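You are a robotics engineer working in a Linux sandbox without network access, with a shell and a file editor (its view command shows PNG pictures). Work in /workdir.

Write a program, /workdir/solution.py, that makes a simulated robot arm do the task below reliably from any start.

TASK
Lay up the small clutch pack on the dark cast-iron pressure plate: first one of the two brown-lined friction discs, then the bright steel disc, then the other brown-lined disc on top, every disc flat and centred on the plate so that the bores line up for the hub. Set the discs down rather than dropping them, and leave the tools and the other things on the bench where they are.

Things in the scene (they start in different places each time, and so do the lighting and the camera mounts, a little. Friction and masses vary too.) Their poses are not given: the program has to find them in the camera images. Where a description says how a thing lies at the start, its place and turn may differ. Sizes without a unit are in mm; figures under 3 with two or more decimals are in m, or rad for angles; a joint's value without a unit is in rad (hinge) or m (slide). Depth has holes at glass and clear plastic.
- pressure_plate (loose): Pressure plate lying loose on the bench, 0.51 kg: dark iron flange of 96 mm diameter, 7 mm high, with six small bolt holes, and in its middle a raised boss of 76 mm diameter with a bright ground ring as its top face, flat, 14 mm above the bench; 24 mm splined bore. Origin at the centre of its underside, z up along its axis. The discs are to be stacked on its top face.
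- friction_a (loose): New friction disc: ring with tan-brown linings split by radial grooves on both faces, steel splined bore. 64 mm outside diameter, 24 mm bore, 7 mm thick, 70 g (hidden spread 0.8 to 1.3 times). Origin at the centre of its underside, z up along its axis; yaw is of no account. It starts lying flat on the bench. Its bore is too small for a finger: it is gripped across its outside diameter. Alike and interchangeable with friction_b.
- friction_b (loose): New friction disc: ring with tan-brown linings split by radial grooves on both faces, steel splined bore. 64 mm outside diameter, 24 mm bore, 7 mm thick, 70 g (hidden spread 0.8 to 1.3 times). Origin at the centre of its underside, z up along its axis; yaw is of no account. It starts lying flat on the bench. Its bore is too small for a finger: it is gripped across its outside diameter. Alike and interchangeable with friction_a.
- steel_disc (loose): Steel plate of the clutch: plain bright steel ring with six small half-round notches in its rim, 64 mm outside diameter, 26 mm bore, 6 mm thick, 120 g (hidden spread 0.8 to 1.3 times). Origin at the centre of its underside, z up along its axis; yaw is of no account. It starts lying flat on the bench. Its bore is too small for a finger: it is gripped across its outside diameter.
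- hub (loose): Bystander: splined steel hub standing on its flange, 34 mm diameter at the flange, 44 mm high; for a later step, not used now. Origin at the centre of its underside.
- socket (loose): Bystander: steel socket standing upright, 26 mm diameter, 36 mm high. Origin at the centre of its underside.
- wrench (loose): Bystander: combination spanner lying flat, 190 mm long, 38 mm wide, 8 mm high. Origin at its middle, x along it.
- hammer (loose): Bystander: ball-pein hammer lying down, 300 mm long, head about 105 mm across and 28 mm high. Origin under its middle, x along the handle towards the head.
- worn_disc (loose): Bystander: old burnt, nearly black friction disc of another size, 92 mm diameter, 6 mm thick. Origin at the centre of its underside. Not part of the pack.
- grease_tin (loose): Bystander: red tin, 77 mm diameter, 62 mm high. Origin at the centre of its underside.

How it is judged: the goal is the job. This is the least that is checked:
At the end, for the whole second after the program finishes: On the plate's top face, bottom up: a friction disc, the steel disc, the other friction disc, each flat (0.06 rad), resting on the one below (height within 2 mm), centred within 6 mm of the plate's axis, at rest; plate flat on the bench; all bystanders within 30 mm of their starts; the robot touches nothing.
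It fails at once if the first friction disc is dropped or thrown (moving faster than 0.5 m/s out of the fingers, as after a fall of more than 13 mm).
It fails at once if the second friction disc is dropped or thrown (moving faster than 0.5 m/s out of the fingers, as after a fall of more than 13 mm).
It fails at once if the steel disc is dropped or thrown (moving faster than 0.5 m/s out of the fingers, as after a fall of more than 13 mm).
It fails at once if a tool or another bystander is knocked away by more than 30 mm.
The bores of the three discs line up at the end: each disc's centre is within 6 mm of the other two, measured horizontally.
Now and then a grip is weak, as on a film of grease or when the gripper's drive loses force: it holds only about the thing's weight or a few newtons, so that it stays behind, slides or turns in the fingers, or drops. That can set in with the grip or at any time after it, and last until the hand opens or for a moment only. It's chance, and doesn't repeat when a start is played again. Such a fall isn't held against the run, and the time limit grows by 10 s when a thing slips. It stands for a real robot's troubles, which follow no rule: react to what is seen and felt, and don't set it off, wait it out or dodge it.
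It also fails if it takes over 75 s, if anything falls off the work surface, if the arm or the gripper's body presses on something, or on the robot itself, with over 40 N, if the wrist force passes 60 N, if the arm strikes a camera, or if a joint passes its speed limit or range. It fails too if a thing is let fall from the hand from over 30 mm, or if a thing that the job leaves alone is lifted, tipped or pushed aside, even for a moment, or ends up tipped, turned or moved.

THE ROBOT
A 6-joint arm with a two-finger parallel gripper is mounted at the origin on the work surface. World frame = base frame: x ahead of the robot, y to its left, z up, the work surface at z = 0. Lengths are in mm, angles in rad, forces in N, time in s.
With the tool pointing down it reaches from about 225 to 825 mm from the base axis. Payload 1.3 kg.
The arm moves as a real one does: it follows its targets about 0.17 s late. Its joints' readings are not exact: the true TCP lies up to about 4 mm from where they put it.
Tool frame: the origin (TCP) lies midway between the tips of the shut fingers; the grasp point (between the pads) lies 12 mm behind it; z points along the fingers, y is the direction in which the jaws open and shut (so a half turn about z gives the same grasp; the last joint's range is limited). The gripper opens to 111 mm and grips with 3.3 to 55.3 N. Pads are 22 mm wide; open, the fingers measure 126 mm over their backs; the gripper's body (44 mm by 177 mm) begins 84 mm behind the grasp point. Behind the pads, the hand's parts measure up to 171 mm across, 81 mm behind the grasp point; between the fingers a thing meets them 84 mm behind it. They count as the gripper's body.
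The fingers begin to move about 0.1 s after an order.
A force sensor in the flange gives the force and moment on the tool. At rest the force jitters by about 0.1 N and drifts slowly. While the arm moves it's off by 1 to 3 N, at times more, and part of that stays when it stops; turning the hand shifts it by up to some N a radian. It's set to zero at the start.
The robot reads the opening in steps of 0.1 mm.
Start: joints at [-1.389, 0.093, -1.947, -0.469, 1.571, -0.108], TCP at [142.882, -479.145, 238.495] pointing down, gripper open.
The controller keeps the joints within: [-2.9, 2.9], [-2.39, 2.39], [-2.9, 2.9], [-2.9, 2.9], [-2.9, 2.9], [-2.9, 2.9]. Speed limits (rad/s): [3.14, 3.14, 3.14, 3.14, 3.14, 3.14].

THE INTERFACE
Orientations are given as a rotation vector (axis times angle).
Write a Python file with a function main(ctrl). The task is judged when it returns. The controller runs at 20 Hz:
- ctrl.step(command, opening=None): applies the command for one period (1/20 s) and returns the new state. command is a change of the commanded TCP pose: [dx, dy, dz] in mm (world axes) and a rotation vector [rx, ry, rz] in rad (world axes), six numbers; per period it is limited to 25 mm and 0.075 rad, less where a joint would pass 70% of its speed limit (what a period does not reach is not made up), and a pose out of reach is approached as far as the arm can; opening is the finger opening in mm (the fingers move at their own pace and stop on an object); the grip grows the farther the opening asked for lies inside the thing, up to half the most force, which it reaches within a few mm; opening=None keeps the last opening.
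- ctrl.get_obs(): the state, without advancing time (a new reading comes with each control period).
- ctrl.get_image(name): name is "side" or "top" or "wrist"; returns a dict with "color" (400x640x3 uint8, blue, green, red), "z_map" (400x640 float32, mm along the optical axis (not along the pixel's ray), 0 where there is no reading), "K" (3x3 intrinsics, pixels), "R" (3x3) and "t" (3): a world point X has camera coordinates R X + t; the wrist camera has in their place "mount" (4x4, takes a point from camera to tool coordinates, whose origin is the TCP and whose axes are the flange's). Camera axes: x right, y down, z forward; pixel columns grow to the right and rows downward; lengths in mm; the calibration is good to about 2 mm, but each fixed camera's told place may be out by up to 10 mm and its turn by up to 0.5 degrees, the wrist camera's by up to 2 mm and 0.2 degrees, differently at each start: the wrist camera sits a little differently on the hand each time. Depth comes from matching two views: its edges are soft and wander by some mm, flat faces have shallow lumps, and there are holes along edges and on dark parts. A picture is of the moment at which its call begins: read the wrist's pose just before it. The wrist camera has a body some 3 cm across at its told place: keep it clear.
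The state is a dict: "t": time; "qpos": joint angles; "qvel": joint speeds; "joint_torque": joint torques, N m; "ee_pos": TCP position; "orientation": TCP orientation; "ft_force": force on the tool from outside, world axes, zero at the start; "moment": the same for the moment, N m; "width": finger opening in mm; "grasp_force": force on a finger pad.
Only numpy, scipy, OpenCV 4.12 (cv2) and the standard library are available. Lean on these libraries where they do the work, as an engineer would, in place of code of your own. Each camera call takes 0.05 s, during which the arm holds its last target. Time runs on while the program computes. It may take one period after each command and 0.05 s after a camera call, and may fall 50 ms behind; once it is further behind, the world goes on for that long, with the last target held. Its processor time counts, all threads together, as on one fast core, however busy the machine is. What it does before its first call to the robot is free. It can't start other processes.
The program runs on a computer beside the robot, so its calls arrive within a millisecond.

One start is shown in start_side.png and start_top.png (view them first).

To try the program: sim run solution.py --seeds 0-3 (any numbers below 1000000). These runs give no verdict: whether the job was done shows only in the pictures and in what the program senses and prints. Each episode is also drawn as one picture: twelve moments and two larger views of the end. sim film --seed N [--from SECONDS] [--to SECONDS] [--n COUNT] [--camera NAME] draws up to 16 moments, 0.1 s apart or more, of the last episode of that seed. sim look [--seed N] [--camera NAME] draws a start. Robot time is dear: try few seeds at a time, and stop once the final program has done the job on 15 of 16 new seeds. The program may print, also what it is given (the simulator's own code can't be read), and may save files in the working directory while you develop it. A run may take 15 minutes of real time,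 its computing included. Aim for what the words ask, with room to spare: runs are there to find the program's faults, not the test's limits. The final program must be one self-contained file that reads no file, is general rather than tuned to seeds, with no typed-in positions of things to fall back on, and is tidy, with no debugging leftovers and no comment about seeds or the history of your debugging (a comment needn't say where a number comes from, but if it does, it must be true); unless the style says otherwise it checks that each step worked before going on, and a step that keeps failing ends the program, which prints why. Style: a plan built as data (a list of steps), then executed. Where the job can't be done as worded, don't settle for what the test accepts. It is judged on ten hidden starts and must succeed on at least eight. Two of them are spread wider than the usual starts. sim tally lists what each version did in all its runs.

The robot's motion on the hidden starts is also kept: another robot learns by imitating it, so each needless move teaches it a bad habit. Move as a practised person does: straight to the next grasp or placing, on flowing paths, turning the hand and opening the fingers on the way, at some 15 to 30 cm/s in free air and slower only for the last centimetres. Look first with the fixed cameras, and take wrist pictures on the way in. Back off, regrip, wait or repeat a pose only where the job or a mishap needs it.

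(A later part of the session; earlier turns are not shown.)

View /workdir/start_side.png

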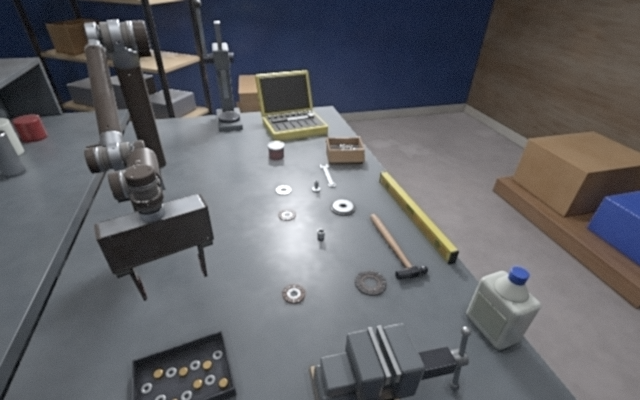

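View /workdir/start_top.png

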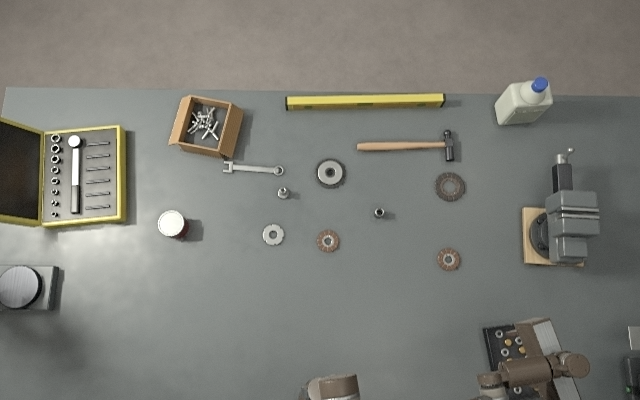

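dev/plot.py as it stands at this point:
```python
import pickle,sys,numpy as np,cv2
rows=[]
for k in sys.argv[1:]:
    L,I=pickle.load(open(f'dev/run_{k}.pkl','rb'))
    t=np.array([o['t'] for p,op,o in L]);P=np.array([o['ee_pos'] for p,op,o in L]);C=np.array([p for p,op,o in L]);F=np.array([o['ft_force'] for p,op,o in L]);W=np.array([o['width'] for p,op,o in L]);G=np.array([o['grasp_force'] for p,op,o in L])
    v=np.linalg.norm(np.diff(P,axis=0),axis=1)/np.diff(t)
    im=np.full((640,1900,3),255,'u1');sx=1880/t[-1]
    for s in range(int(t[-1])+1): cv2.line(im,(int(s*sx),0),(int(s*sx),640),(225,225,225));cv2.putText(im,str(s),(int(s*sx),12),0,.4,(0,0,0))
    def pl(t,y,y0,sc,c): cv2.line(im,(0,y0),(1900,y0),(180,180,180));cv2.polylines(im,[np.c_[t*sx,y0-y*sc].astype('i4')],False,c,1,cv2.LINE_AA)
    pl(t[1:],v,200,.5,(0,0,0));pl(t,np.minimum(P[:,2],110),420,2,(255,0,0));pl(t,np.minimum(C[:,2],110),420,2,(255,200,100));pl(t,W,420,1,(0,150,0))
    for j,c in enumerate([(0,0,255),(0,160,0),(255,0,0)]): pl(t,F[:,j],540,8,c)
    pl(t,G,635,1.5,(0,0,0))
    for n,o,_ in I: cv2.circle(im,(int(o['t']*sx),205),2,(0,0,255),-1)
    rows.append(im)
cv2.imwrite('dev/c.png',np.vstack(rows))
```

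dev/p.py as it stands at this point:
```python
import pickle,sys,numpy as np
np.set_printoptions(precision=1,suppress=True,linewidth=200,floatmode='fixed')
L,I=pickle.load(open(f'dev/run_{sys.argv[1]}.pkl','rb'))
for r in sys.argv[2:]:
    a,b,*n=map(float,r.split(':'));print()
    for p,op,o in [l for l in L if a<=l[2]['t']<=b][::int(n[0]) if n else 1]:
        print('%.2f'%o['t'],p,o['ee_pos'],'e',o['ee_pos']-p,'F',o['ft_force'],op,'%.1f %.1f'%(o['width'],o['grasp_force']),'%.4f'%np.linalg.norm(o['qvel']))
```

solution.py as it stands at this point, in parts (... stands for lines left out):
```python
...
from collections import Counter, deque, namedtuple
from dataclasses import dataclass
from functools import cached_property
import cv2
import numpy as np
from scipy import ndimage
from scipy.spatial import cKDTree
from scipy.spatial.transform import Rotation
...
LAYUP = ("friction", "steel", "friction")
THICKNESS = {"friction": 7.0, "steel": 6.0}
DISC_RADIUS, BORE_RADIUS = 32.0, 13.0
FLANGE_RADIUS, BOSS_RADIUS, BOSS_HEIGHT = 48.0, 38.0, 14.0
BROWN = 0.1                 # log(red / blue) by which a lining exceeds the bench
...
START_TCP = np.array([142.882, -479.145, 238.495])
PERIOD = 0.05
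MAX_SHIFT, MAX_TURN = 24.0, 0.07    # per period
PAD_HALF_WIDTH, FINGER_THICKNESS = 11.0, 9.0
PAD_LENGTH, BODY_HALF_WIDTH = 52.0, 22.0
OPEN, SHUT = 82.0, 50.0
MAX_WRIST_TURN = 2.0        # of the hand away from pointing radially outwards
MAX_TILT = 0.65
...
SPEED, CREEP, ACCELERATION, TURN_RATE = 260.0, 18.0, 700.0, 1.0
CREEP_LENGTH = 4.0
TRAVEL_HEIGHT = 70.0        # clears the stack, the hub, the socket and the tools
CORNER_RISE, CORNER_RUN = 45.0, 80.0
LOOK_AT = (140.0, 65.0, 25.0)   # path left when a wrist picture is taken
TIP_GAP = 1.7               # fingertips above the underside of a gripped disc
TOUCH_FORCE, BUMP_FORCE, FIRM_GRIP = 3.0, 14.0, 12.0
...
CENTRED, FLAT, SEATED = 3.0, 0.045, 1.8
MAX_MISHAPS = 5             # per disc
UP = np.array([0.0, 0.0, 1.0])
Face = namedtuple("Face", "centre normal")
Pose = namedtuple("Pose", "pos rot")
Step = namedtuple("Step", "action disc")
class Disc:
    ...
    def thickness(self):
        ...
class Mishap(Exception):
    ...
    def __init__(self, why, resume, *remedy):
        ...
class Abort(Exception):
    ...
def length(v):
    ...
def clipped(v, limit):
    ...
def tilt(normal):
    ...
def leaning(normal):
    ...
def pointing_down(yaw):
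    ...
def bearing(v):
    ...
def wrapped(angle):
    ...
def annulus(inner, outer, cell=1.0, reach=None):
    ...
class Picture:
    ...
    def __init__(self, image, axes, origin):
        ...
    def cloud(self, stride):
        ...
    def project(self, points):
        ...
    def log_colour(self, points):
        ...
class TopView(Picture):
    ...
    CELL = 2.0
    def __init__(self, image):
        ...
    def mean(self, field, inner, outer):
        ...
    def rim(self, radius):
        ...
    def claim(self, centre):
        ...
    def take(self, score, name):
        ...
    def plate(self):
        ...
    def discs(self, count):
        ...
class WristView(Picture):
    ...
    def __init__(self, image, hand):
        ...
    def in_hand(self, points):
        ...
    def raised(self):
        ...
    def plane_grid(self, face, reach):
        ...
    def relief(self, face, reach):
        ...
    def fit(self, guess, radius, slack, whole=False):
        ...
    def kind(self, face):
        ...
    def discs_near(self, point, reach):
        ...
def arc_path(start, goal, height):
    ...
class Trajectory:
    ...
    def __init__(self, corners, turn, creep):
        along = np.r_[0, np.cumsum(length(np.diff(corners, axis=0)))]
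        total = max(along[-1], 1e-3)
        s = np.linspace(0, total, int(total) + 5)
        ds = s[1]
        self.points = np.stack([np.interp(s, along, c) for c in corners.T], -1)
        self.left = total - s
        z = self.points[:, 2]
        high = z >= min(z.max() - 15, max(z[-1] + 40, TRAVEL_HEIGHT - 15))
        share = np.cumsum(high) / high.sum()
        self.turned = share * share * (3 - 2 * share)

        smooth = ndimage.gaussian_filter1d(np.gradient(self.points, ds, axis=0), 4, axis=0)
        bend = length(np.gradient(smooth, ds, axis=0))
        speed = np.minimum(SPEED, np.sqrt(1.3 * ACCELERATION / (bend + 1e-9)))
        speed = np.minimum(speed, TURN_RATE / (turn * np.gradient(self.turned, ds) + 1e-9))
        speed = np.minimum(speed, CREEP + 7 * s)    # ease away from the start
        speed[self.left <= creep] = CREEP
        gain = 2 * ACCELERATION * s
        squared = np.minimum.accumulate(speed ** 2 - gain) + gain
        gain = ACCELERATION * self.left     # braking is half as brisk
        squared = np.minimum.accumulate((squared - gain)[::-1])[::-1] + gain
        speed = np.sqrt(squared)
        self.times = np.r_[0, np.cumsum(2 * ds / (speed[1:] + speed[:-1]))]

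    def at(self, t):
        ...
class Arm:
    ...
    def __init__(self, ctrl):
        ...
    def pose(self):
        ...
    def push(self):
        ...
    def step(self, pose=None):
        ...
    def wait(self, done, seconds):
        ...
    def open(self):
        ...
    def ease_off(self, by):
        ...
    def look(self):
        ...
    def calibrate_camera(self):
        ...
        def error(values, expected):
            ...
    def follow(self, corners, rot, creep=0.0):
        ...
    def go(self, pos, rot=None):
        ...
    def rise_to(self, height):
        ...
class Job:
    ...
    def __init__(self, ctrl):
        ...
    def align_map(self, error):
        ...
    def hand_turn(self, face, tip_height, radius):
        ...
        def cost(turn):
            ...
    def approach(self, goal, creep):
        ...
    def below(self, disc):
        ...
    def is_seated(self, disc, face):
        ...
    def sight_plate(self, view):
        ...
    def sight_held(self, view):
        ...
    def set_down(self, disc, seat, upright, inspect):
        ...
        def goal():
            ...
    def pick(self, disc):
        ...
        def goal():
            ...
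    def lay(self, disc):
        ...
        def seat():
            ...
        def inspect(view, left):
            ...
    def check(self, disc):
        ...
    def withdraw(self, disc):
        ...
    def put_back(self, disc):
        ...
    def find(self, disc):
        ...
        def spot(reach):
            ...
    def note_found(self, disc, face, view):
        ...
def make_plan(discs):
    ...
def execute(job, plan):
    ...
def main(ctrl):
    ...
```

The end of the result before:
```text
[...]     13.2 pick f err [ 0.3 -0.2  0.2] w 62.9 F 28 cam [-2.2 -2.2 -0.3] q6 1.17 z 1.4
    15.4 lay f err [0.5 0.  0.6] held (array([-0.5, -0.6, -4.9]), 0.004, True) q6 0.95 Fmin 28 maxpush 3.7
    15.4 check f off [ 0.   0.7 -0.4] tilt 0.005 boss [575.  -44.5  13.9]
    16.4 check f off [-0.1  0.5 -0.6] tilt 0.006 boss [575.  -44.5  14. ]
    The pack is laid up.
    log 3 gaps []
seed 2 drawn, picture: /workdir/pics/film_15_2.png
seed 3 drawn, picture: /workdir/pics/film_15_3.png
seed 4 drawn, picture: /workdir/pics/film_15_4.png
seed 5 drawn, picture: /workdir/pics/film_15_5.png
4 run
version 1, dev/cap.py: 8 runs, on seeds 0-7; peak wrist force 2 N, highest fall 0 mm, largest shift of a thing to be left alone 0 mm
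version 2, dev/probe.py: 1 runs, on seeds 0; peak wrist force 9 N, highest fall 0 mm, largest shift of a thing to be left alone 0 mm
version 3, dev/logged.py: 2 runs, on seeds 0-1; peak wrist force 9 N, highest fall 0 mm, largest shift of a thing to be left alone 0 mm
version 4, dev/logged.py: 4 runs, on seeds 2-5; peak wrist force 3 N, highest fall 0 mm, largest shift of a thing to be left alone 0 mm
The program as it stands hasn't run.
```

```bash
cd /workdir; python dev/plot.py 2 4;python dev/p.py 2 16.3:17.5; python dev/p.py 4 18:19.2
```

View /workdir/dev/c.png

View /workdir/pics/film_15_4.png

```text

16.34 [466.2 -53.7  35.9] [471.4 -52.6  55.4] e [ 5.2  1.2 19.5] F [ 2.2 -0.3 -1.7] 50.0 62.9 27.6 0.4886
16.39 [466.2 -53.7  34.4] [470.6 -54.4  50.2] e [ 4.3 -0.6 15.8] F [ 1.7 -0.4 -1.6] 50.0 62.9 27.6 0.4198
16.44 [466.2 -53.8  33.3] [470.0 -57.0  46.1] e [ 3.7 -3.3 12.7] F [ 1.9 -0.7 -1.4] 50.0 62.9 27.6 0.3810
16.49 [466.2 -53.8  32.4] [469.5 -57.7  42.6] e [ 3.3 -4.0 10.2] F [ 1.6 -1.9 -1.0] 50.0 62.9 27.6 0.2615
16.54 [466.2 -53.8  31.5] [468.9 -56.6  39.6] e [ 2.7 -2.8  8.1] F [ 1.8 -1.4 -1.4] 50.0 62.9 27.6 0.2149
16.59 [466.2 -53.8  30.6] [468.5 -55.3  37.2] e [ 2.3 -1.5  6.6] F [ 2.2 -1.9 -1.8] 50.0 62.9 27.6 0.1822
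16.64 [466.2 -53.8  29.9] [468.2 -54.3  35.4] e [ 2.0 -0.5  5.4] F [ 2.4 -1.7 -1.4] 50.0 62.9 27.6 0.1481
16.69 [466.2 -53.8  29.9] [467.9 -54.0  33.8] e [ 1.7 -0.2  3.9] F [ 2.0 -1.2 -0.9] 50.0 62.9 27.6 0.1090
16.74 [466.2 -53.8  29.9] [467.4 -54.2  32.5] e [ 1.2 -0.5  2.5] F [ 2.0 -0.8 -1.7] 50.0 62.9 27.6 0.0833
16.79 [466.2 -53.8  29.9] [467.0 -54.7  31.6] e [ 0.8 -0.9  1.6] F [ 1.6 -0.8 -1.3] 50.0 62.9 27.6 0.0773
16.84 [466.2 -53.8  29.9] [466.7 -55.1  31.0] e [ 0.5 -1.3  1.1] F [ 1.5 -0.9 -1.3] 50.0 62.9 27.6 0.0477
16.89 [466.2 -53.8  29.9] [466.5 -55.5  30.7] e [ 0.3 -1.7  0.8] F [ 1.6 -1.1 -1.3] 82.0 62.9 27.6 0.0644
16.94 [466.2 -53.8  29.9] [466.3 -55.8  30.5] e [ 0.1 -2.0  0.5] F [ 1.7 -0.8 -1.1] 82.0 62.9 27.6 0.0394
16.99 [466.2 -53.8  29.9] [466.4 -55.7  30.5] e [ 0.1 -1.9  0.5] F [ 1.5 -0.8 -0.4] 82.0 66.3 0.0 0.0173
17.04 [466.2 -53.8  29.9] [466.7 -55.5  30.7] e [ 0.5 -1.7  0.7] F [ 1.9 -0.6  0.0] 82.0 72.7 0.0 0.0131
17.09 [466.2 -53.8  29.9] [466.6 -55.1  30.5] e [ 0.3 -1.3  0.5] F [ 1.8 -0.6 -0.4] 82.0 78.6 0.0 0.0193
17.19 [466.2 -53.8  32.6] [466.7 -54.6  30.4] e [ 0.5 -0.8 -2.1] F [ 1.9 -1.0 -0.3] 82.0 81.6 0.0 0.0125
17.24 [466.2 -53.8  34.8] [466.7 -54.4  30.4] e [ 0.5 -0.6 -4.4] F [ 2.0 -1.0 -0.3] 82.0 81.9 0.0 0.0101
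17.29 [466.2 -53.8  37.9] [466.6 -54.2  30.4] e [ 0.4 -0.4 -7.5] F [ 1.9 -1.1  0.3] 82.0 81.9 0.0 0.0906
17.34 [466.2 -53.8  42.2] [465.0 -53.8  29.8] e [ -1.2  -0.0 -12.5] F [ 2.0 -0.6 -0.9] 82.0 82.0 0.0 0.2018
17.39 [466.2 -53.8  48.3] [464.0 -53.5  31.0] e [ -2.2   0.3 -17.3] F [ 2.3 -0.9 -1.1] 82.0 82.0 0.0 0.2489
17.44 [466.2 -53.8  55.5] [463.4 -53.3  34.2] e [ -2.8   0.4 -21.3] F [ 2.3 -0.9 -1.0] 82.0 82.0 0.0 0.3837
17.49 [466.2 -53.8  61.9] [462.0 -52.9  38.1] e [ -4.2   0.8 -23.8] F [ 2.1 -0.6 -1.7] 82.0 82.0 0.0 0.4845

18.03 [401.2 323.6  35.9] [399.0 321.7  51.0] e [-2.3 -1.9 15.0] F [-1.1 -0.5 -0.7] 50.0 62.9 27.6 0.4405
18.08 [401.3 323.6  34.1] [399.6 321.4  45.7] e [-1.7 -2.2 11.6] F [-1.7 -0.8 -1.7] 50.0 62.9 27.6 0.3655
18.13 [401.3 323.6  33.0] [399.6 323.1  41.7] e [-1.7 -0.5  8.7] F [-1.4 -0.9 -1.5] 50.0 62.9 27.6 0.3260
18.18 [401.3 323.6  32.1] [399.6 324.7  39.0] e [-1.6  1.1  6.9] F [-1.0 -0.9 -1.7] 50.0 62.9 27.6 0.2587
18.23 [401.3 323.6  31.2] [399.7 325.3  36.6] e [-1.5  1.7  5.4] F [-1.4 -0.3 -1.5] 50.0 62.9 27.6 0.1846
18.28 [401.3 323.6  30.3] [400.4 325.1  34.9] e [-0.9  1.5  4.6] F [-1.4 -0.2 -1.6] 50.0 62.9 27.6 0.1360
18.33 [401.3 323.6  29.4] [401.0 324.9  33.7] e [-0.3  1.3  4.3] F [-1.4  0.4 -1.0] 50.0 62.9 27.6 0.1164
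18.38 [401.3 323.6  29.4] [401.4 324.7  32.6] e [0.1 1.2 3.2] F [-1.4 -0.5 -1.2] 50.0 62.9 27.6 0.0901
18.43 [401.3 323.6  29.4] [401.6 324.7  31.6] e [0.3 1.1 2.2] F [-1.5 -0.3 -1.4] 50.0 62.9 27.6 0.0669
18.48 [401.3 323.6  29.4] [401.7 324.8  31.0] e [0.4 1.2 1.6] F [-1.5 -0.1 -1.7] 50.0 62.9 27.6 0.0457
18.53 [401.3 323.6  29.4] [401.8 324.9  30.7] e [0.5 1.3 1.3] F [-1.3 -0.2 -1.6] 50.0 62.9 27.6 0.0284
18.58 [401.3 323.6  29.4] [401.9 324.9  30.5] e [0.6 1.3 1.1] F [-1.4 -0.6 -1.8] 50.0 62.9 27.6 0.0152
18.63 [401.3 323.6  29.4] [401.9 324.9  30.4] e [0.6 1.3 1.0] F [-1.5 -0.3 -1.7] 82.0 62.9 27.6 0.0085
18.68 [401.3 323.6  29.4] [401.9 324.9  30.3] e [0.6 1.3 0.9] F [-1.5 -0.2 -1.6] 82.0 62.9 27.6 0.0084
18.73 [401.3 323.6  29.4] [402.0 325.0  30.4] e [0.7 1.4 1.0] F [-1.4  0.0 -0.9] 82.0 66.4 0.0 0.0151
18.78 [401.3 323.6  29.4] [402.2 325.2  30.7] e [1.0 1.6 1.3] F [-1.4 -0.2 -0.8] 82.0 72.7 0.0 0.0036
18.83 [401.3 323.6  29.4] [402.1 325.0  30.4] e [0.8 1.4 1.0] F [-1.2 -0.3 -1.1] 82.0 78.6 0.0 0.0094
18.93 [401.3 323.6  32.0] [402.2 325.1  30.6] e [ 0.9  1.5 -1.4] F [-1.5 -0.3 -0.5] 82.0 81.6 0.0 0.0157
18.98 [401.3 323.6  34.2] [401.7 324.7  30.2] e [ 0.4  1.1 -4.1] F [-2.0  0.0 -0.7] 82.0 81.9 0.0 0.0193
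19.03 [401.3 323.6  37.3] [401.6 324.4  30.0] e [ 0.3  0.8 -7.3] F [-1.7 -0.3 -0.3] 82.0 81.9 0.0 0.0662
19.08 [401.3 323.6  41.7] [400.9 323.7  29.6] e [ -0.4   0.1 -12.1] F [-1.2  0.1 -1.1] 82.0 82.0 0.0 0.1715
19.13 [401.3 323.6  47.8] [399.5 322.6  30.0] e [ -1.8  -1.0 -17.8] F [-1.9 -0.0 -2.3] 82.0 82.0 0.0 0.2193
19.18 [401.3 323.6  55.0] [399.3 322.3  33.2] e [ -2.0  -1.3 -21.8] F [-1.8 -0.7 -1.4] 82.0 82.0 0.0 0.3293
```

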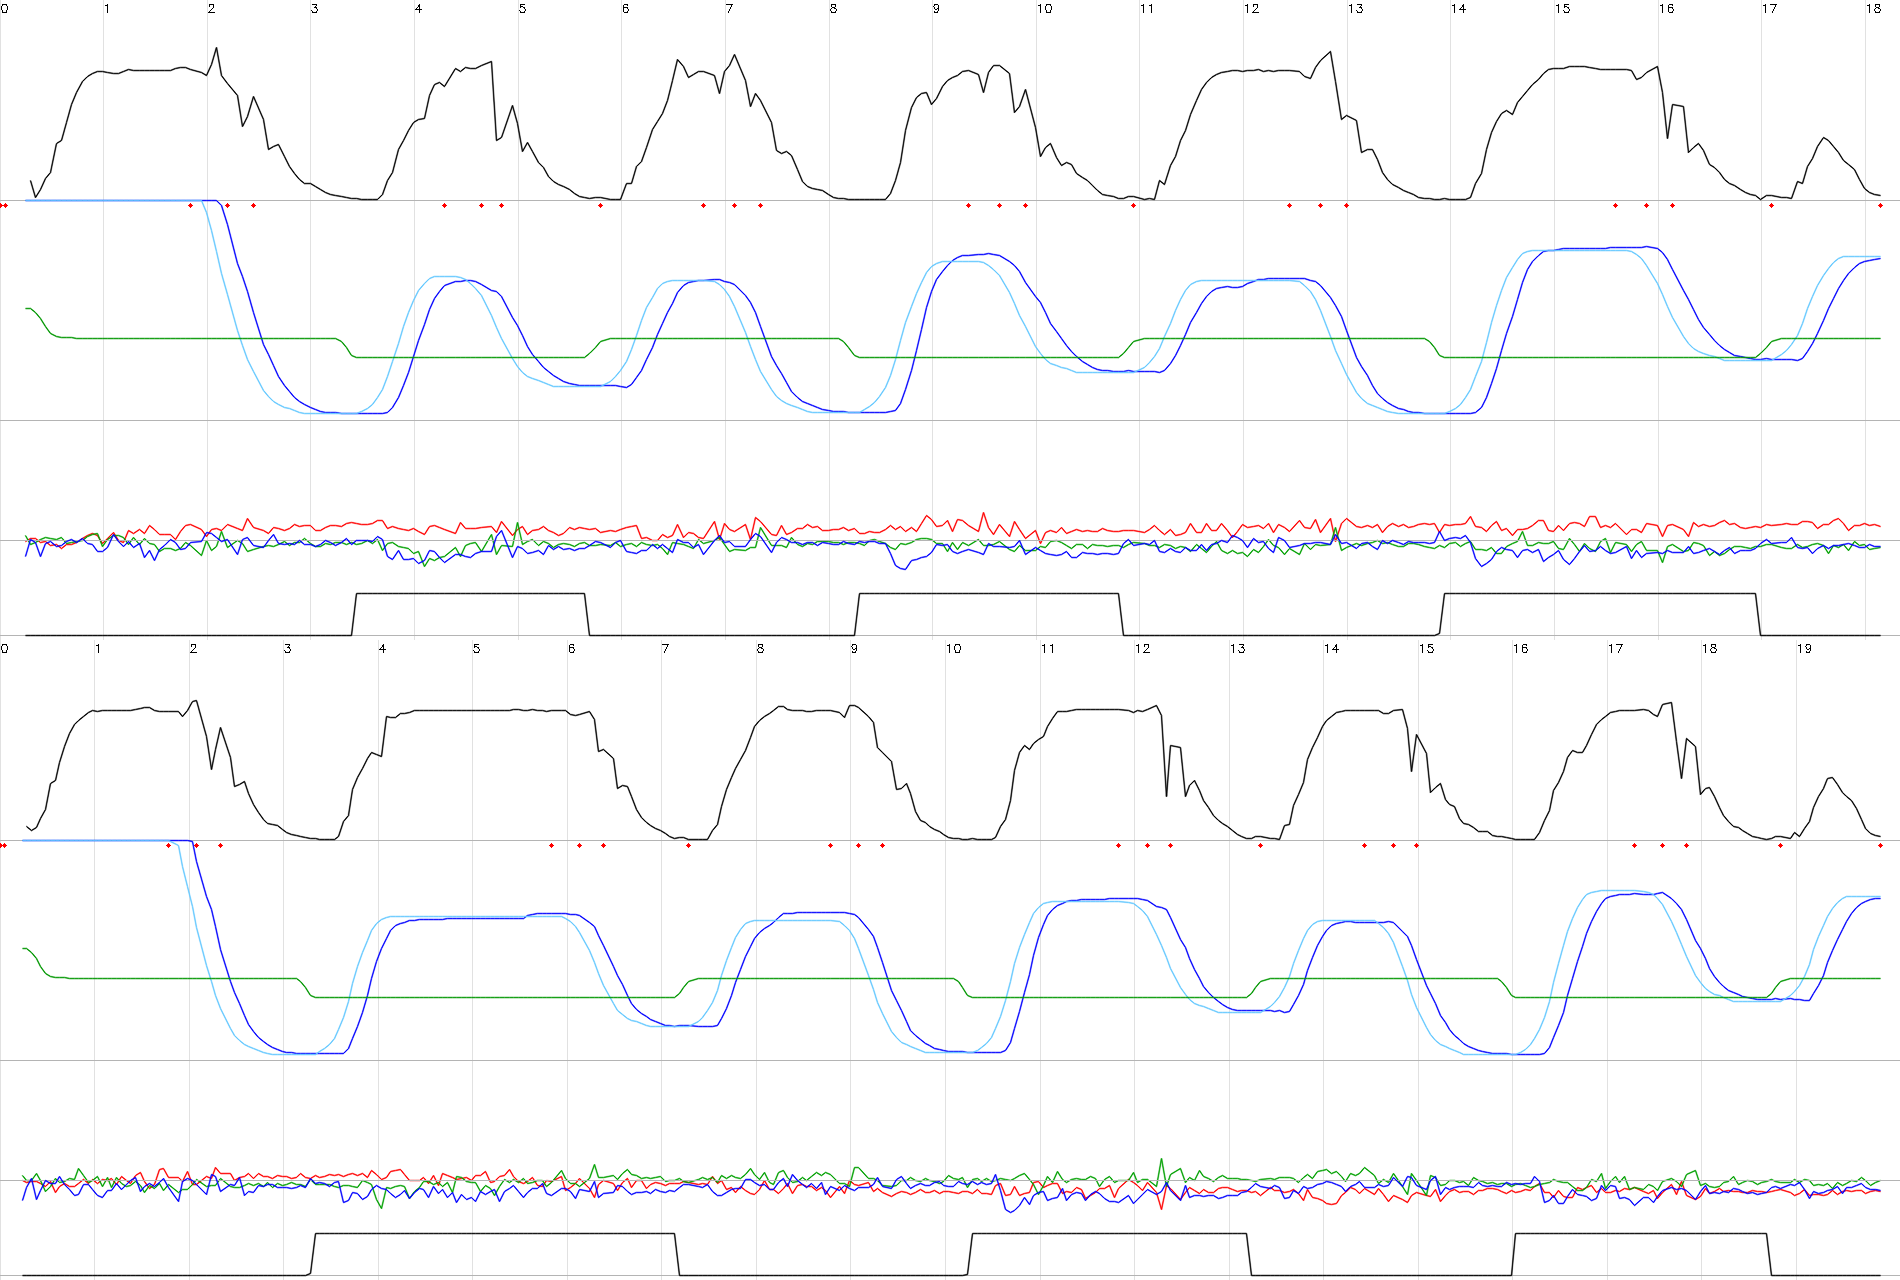

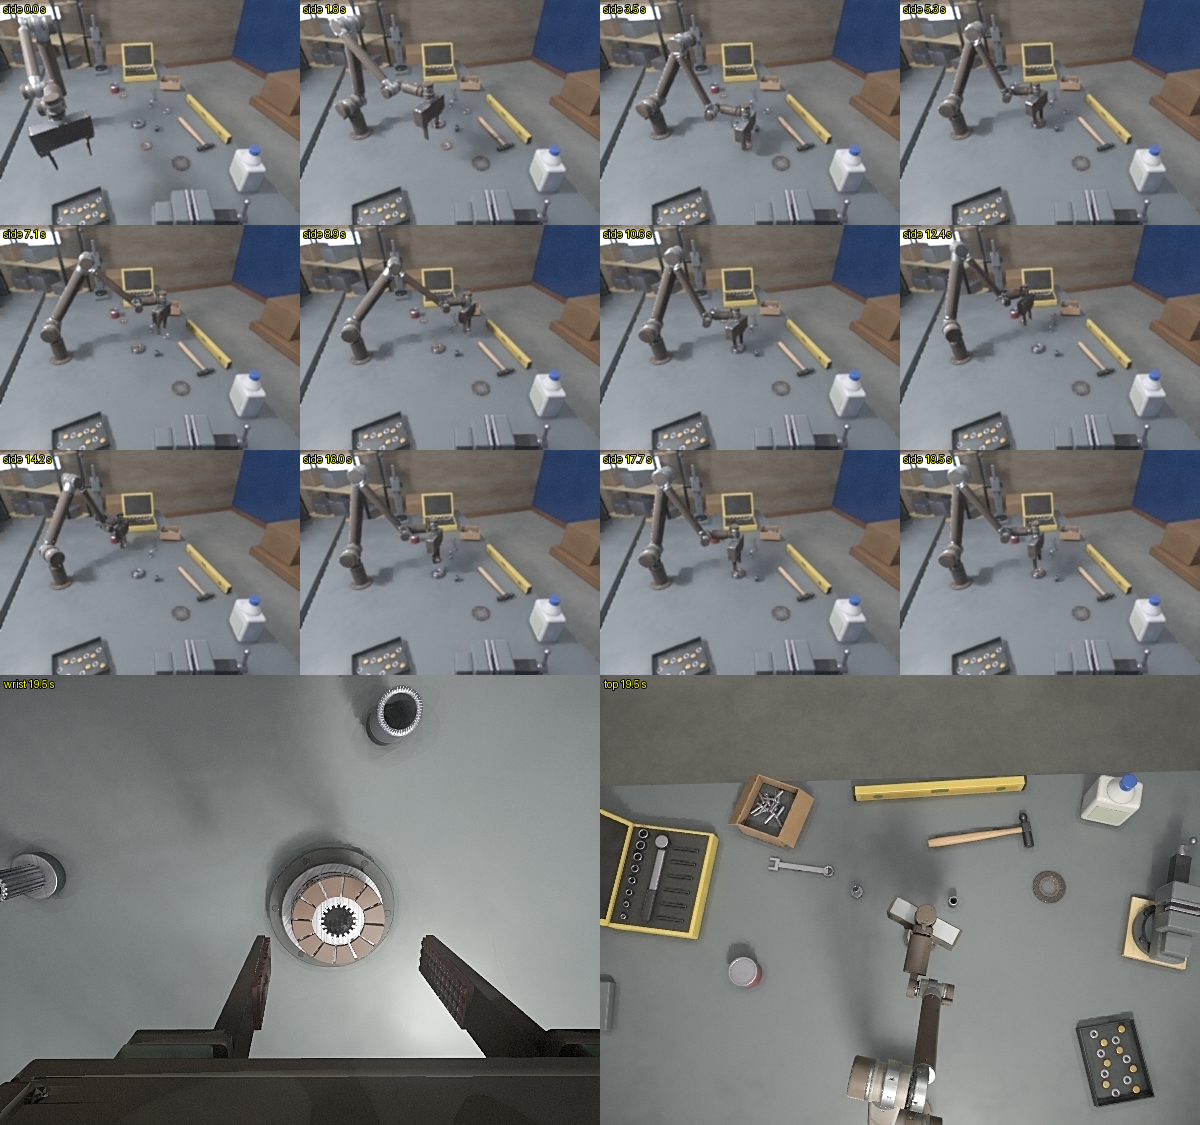

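```bash
cd /workdir; python - <<'E'
exec(open('dev/ed.py').read())
rep("np.sqrt(1.3 * ACCELERATION /","np.sqrt(ACCELERATION /")
save()
E
cat > dev/inj.py <<'E'

# ---- fault injection: first lay of each disc is aimed off-centre
OFF={0:(44,14,0),1:(-9,6,0),2:(-38,-30,0)}
_sd=Job.set_down;done=set()
def sd(job,disc,seat,upright,inspect):
    k=job.discs.index(disc)
    if k in done: return _sd(job,disc,seat,upright,inspect)
    done.add(k)
    _sd(job,disc,lambda:seat()+np.array(OFF[k]),upright,lambda v,l:job.sight_plate(v))
    disc.face=Face(seat()+disc.thickness*UP,UP)
Job.set_down=sd
E
cat solution.py dev/tail.py dev/inj.py > dev/inj_run.py; sim run dev/inj_run.py --seeds 4
cat > dev/inj2.py <<'E'

# ---- fault injection: the fingers let go during the carry
_f2=Arm.follow;cnt=Counter()
AT=[150,60,14]
_lay=Job.lay
def lay(job,disc):
    k=job.discs.index(disc);cnt[k]+=1;job.arm.drop=AT[k] if cnt[k]==1 else None
    try:_lay(job,disc)
    finally: job.arm.drop=None
Job.lay=lay
def fo2(a,*k,**w):
    n=0
    for left in _f2(a,*k,**w):
        if getattr(a,'drop',None) and left<a.drop:
            n+=1;a.opening=66 if n<4 else SHUT
        yield left
Arm.follow=fo2
E
cat solution.py dev/tail.py dev/inj2.py > dev/inj2_run.py; sim run dev/inj2_run.py --seeds 5
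```

```text
seed 4: ran (20.23 s, 0.08 s of it while the program computed)
  peaks (forces smoothed over 0.04 s; joint_speed as a share of its limit): {'wrist_N': 3.02, 'joint_speed': 0.41}
  printed:
    3.5 pick f err [ 0.  -0.1  0.1] w 62.9 F 28 cam [-1.1 -1.8 -1.8] q6 0.06 z 1.4
    5.9 lay f err [0.4 0.1 0.4] held (array([ 0.1, -0.6, -5.1]), 0.009, True) q6 0.61 Fmin 11 maxpush 4.4
    5.9 check f off [ 0.4  0.4 -0.2] tilt 0.000 boss [468.3 -53.4  13.6]
    Retrying after check, disc 1 (friction): it does not lie true on the pack
    6.2 find f off [51.6 16.2 -5.1] tilt 0.297 boss [468.3 -53.4  13.6]
    8.9 pick f err [ 0.2 -0.   0.2] w 62.9 F 28 cam [-1.1 -1.8 -1.8] q6 -0.37 z 10.6
    11.1 lay f err [2.4 0.3 1.6] held (array([-0.2, -0.6, -5.1]), 0.002, True) q6 -0.60 Fmin 28 maxpush 3.2
    11.1 check f off [ 2.3  0.  -0.3] tilt 0.002 boss [468.1 -53.5  14. ]
    13.9 pick s err [2.  0.6 1.3] w 62.1 F 28 cam [-1.1 -1.8 -1.8] q6 -0.41 z 3.0
    16.8 lay s err [2.5 0.6 1.7] held (array([-1.8, -1. , -3. ]), 0.018, True) q6 -0.59 Fmin 28 maxpush 3.8
    16.8 check s off [0. 0. 0.] tilt 0.000 boss [468.5 -52.1  14.1]
    Retrying after check, disc 2 (steel): it does not lie true on the pack
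    17.0 find s off [-6.3  6.1 -0.1] tilt 0.004 boss [468.5 -52.1  14.1]
    18.3 pick s err [2.1 0.6 1.4] w 61.9 F 28 cam [-1.1 -1.8 -1.8] q6 -0.59 z 24.1
    18.5 lay s err [-6.   6.3  0.5] held (array([-2.3, -0.4, -2.9]), 0.016, True) q6 -0.59 Fmin 28 maxpush 1.2
    Retrying after lay, disc 2 (steel): the plate is not where it was seen
    18.5 pick s err [-6.   6.3  0.5] w 61.8 F 28 cam [-1.1 -1.8 -1.8] q6 -0.59 z 24.1
    18.6 lay s err [-6.4  6.2  0.5] held (array([-2.1, -0.7, -2.9]), 0.02, True) q6 -0.59 Fmin 28 maxpush 0.5
    Retrying after lay, disc 2 (steel): the plate is not where it was seen
    18.6 pick s err [-6.4  6.2  0.5] w 61.8 F 28 cam [-1.1 -1.8 -1.8] q6 -0.59 z 24.1
    18.7 lay s err [-7.3  6.9  2.1] held (array([-2.2, -0.8, -2.8]), 0.017, True) q6 -0.59 Fmin 28 maxpush 1.7
    Retrying after lay, disc 2 (steel): the plate is not where it was seen
    18.7 pick s err [-7.3  6.9  2.1] w 61.8 F 28 cam [-1.1 -1.8 -1.8] q6 -0.59 z 25.7
    18.8 lay s err [-6.2  6.5  6.1] held (array([-2.3, -0.8, -2.8]), 0.016, True) q6 -0.59 Fmin 28 maxpush 0.6
    Retrying after lay, disc 2 (steel): the plate is not where it was seen
    18.8 pick s err [-6.2  6.5  6.1] w 61.8 F 28 cam [-1.1 -1.8 -1.8] q6 -0.59 z 29.7
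    18.9 lay s err [-5.2  6.3  9.5] held (array([-2.4, -0.7, -2.8]), 0.017, True) q6 -0.59 Fmin 28 maxpush 0.7
    Stopped: too many mishaps; the last at lay, disc 2 (steel): the plate is not where it was seen
    log 6 gaps [0.15, 0.15]
seed 4 drawn, picture: /workdir/pics/film_16_4.png
1 run
seed 5: stopped at 43.92 s: the program stopped with an error, or used up its computing time (43.92 s, 0.57 s of it while the program computed)
  peaks (forces smoothed over 0.04 s; joint_speed as a share of its limit): {'wrist_N': 3.31, 'joint_speed': 0.32}
  printed:
    Traceback (most recent call last):
      File "/workdir/dev/inj2_run.py", line 846, in main
        pickle.dump((r.L,r.I),open(f'/workdir/dev/run_{k}.pkl','wb'))
        ~~~~~~~~~~~^^^^^^^^^^^^^^^^^^^^^^^^^^^^^^^^^^^^^^^^^^^^^^^^^^
    OSError: [Errno 27] File too large
    3.0 pick f err [0.1 0.  0.1] w 62.9 F 28 cam [-2.2 -2.2 -0.3] q6 0.72 z 1.3
    3.5 lay f err [-191.8 -253.3    7.3] held None q6 0.72 Fmin 0 maxpush 2.7
    Retrying after lay, disc 1 (friction): it slipped from the fingers
    5.3 find f off [-203.5 -253.7  -14.5] tilt 0.007 boss [572.7 -49.5  14. ]
    7.3 pick f err [ 0.1 -0.1  0.2] w 62.8 F 28 cam [-2.2 -2.2 -0.3] q6 0.70 z 1.4
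    10.1 lay f err [ 0.5 -0.   0.6] held (array([-0. , -0.5, -4.8]), 0.006, True) q6 1.33 Fmin 28 maxpush 3.1
    10.1 check f off [-0.2 -0.6 -0.4] tilt 0.003 boss [575.1 -44.6  13.9]
    12.8 pick s err [ 0.7 -0.   0.5] w 62.5 F 28 cam [-2.2 -2.2 -0.3] q6 1.42 z 2.0
    14.7 lay s err [ 2.   2.3 34.3] held (array([-0. , -1.1, -3.6]), 0.003, False) q6 0.96 Fmin 0 maxpush 4.2
    Retrying after lay, disc 2 (steel): it slipped from the fingers
    24.0 find s off [ 22.1  82.  -21.2] tilt 0.005 boss [574.8 -44.   13.9]
    26.0 pick s err [0.2 0.  0.2] w 62.6 F 28 cam [-2.2 -2.2 -0.3] q6 -0.76 z 1.7
    28.1 lay s err [ 0.6 -0.9  0.8] held (array([ 0.3, -0.5, -3.8]), 0.004, True) q6 -0.90 Fmin 28 maxpush 4.0
    28.1 check s off [ 0.1 -1.6 -0. ] tilt 0.004 boss [575.  -43.9  13.9]
    30.4 pick f err [1.  0.1 0.8] w 62.8 F 28 cam [-2.2 -2.2 -0.3] q6 -0.67 z 2.0
    31.7 lay f err [ 7.4 15.3 40.9] held (array([-0.6, -0.5, -4.4]), 0.004, True) q6 -0.87 Fmin 28 maxpush 4.4
    Retrying after lay, disc 3 (friction): the disc below has shifted
    33.9 put_back f 
    43.9 find s off [ -72.3 -580.8  -19.9] tilt 0.000 boss [574.3 -41.2  13.9]
    Stopped: the steel disc cannot be found
    log 7 gaps [0.18, 0.22, 0.16, 0.2, 0.19, 0.15]
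seed 5 drawn, picture: /workdir/pics/film_17_5.png
1 run
```

View /workdir/pics/film_17_5.png

```bash
cd /workdir; ls -la dev/run_*; sim film --seed 5 --from 14.2 --to 20 --n 16 --camera wrist; sim film --seed 5 --from 28 --to 36 --n 16 --camera wrist; ls -t pics | head -3
```

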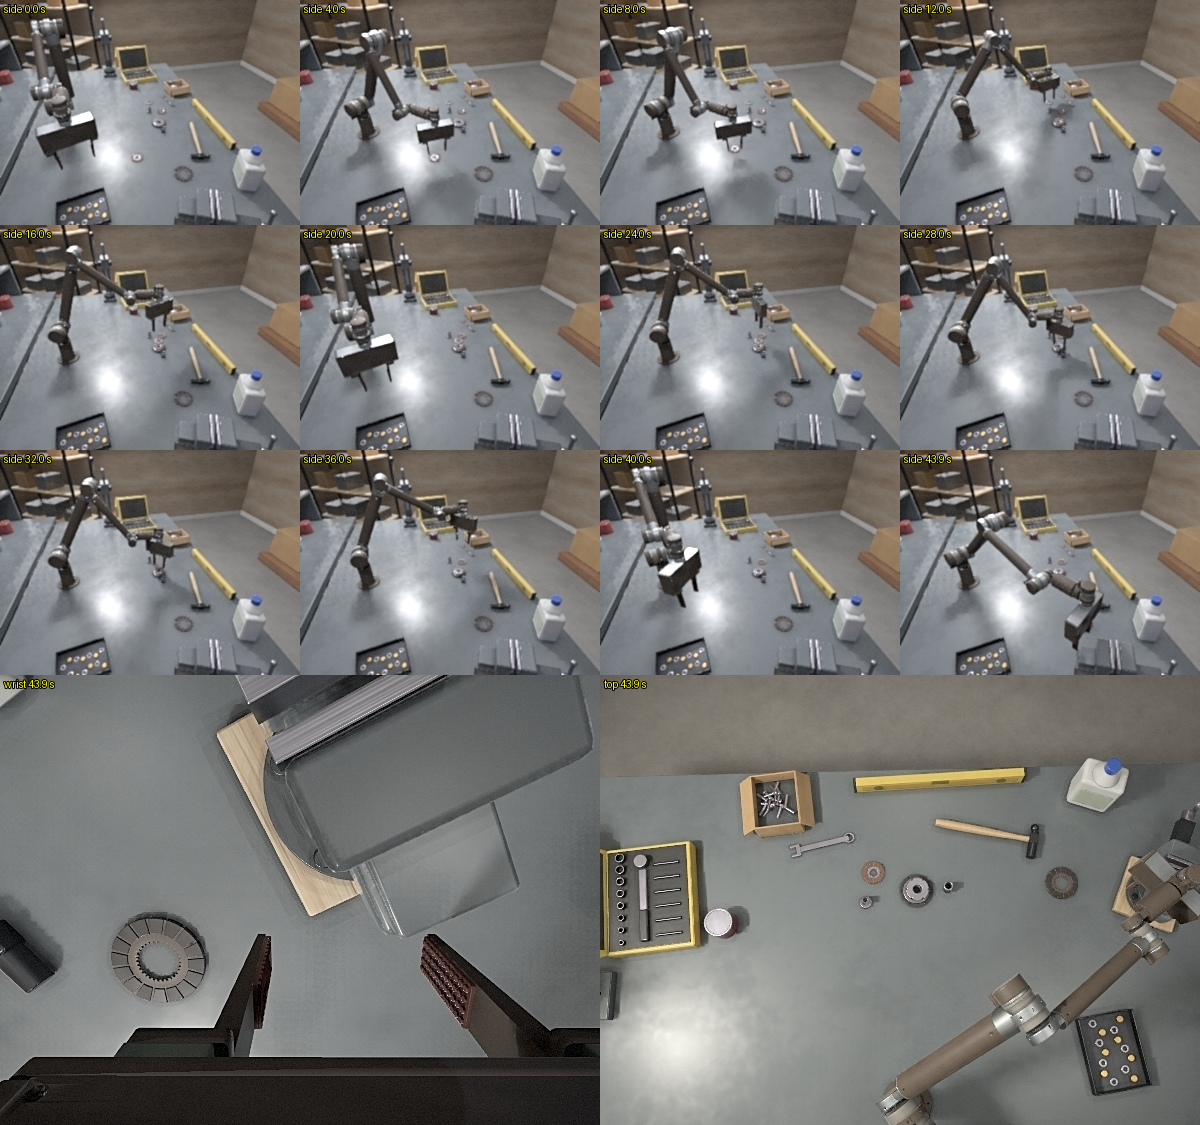

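```text
-rw-r--r-- 1 agent agent 53981883 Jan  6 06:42 dev/run_0.pkl
-rw-r--r-- 1 agent agent 61245177 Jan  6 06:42 dev/run_1.pkl
-rw-r--r-- 1 agent agent 43221111 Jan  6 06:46 dev/run_2.pkl
-rw-r--r-- 1 agent agent 43201301 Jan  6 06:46 dev/run_3.pkl
-rw-r--r-- 1 agent agent 43240930 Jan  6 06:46 dev/run_4.pkl
-rw-r--r-- 1 agent agent 43222809 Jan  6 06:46 dev/run_5.pkl
-rw-r--r-- 1 agent agent 62945231 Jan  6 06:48 dev/run_6.pkl
-rw-r--r-- 1 agent agent 67108864 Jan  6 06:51 dev/run_7.pkl
picture: /workdir/pics/part_0_5.png
picture: /workdir/pics/part_1_5.png
part_1_5.png
part_0_5.png
film_17_5.png
```

View /workdir/pics/part_0_5.png

View /workdir/pics/part_1_5.png

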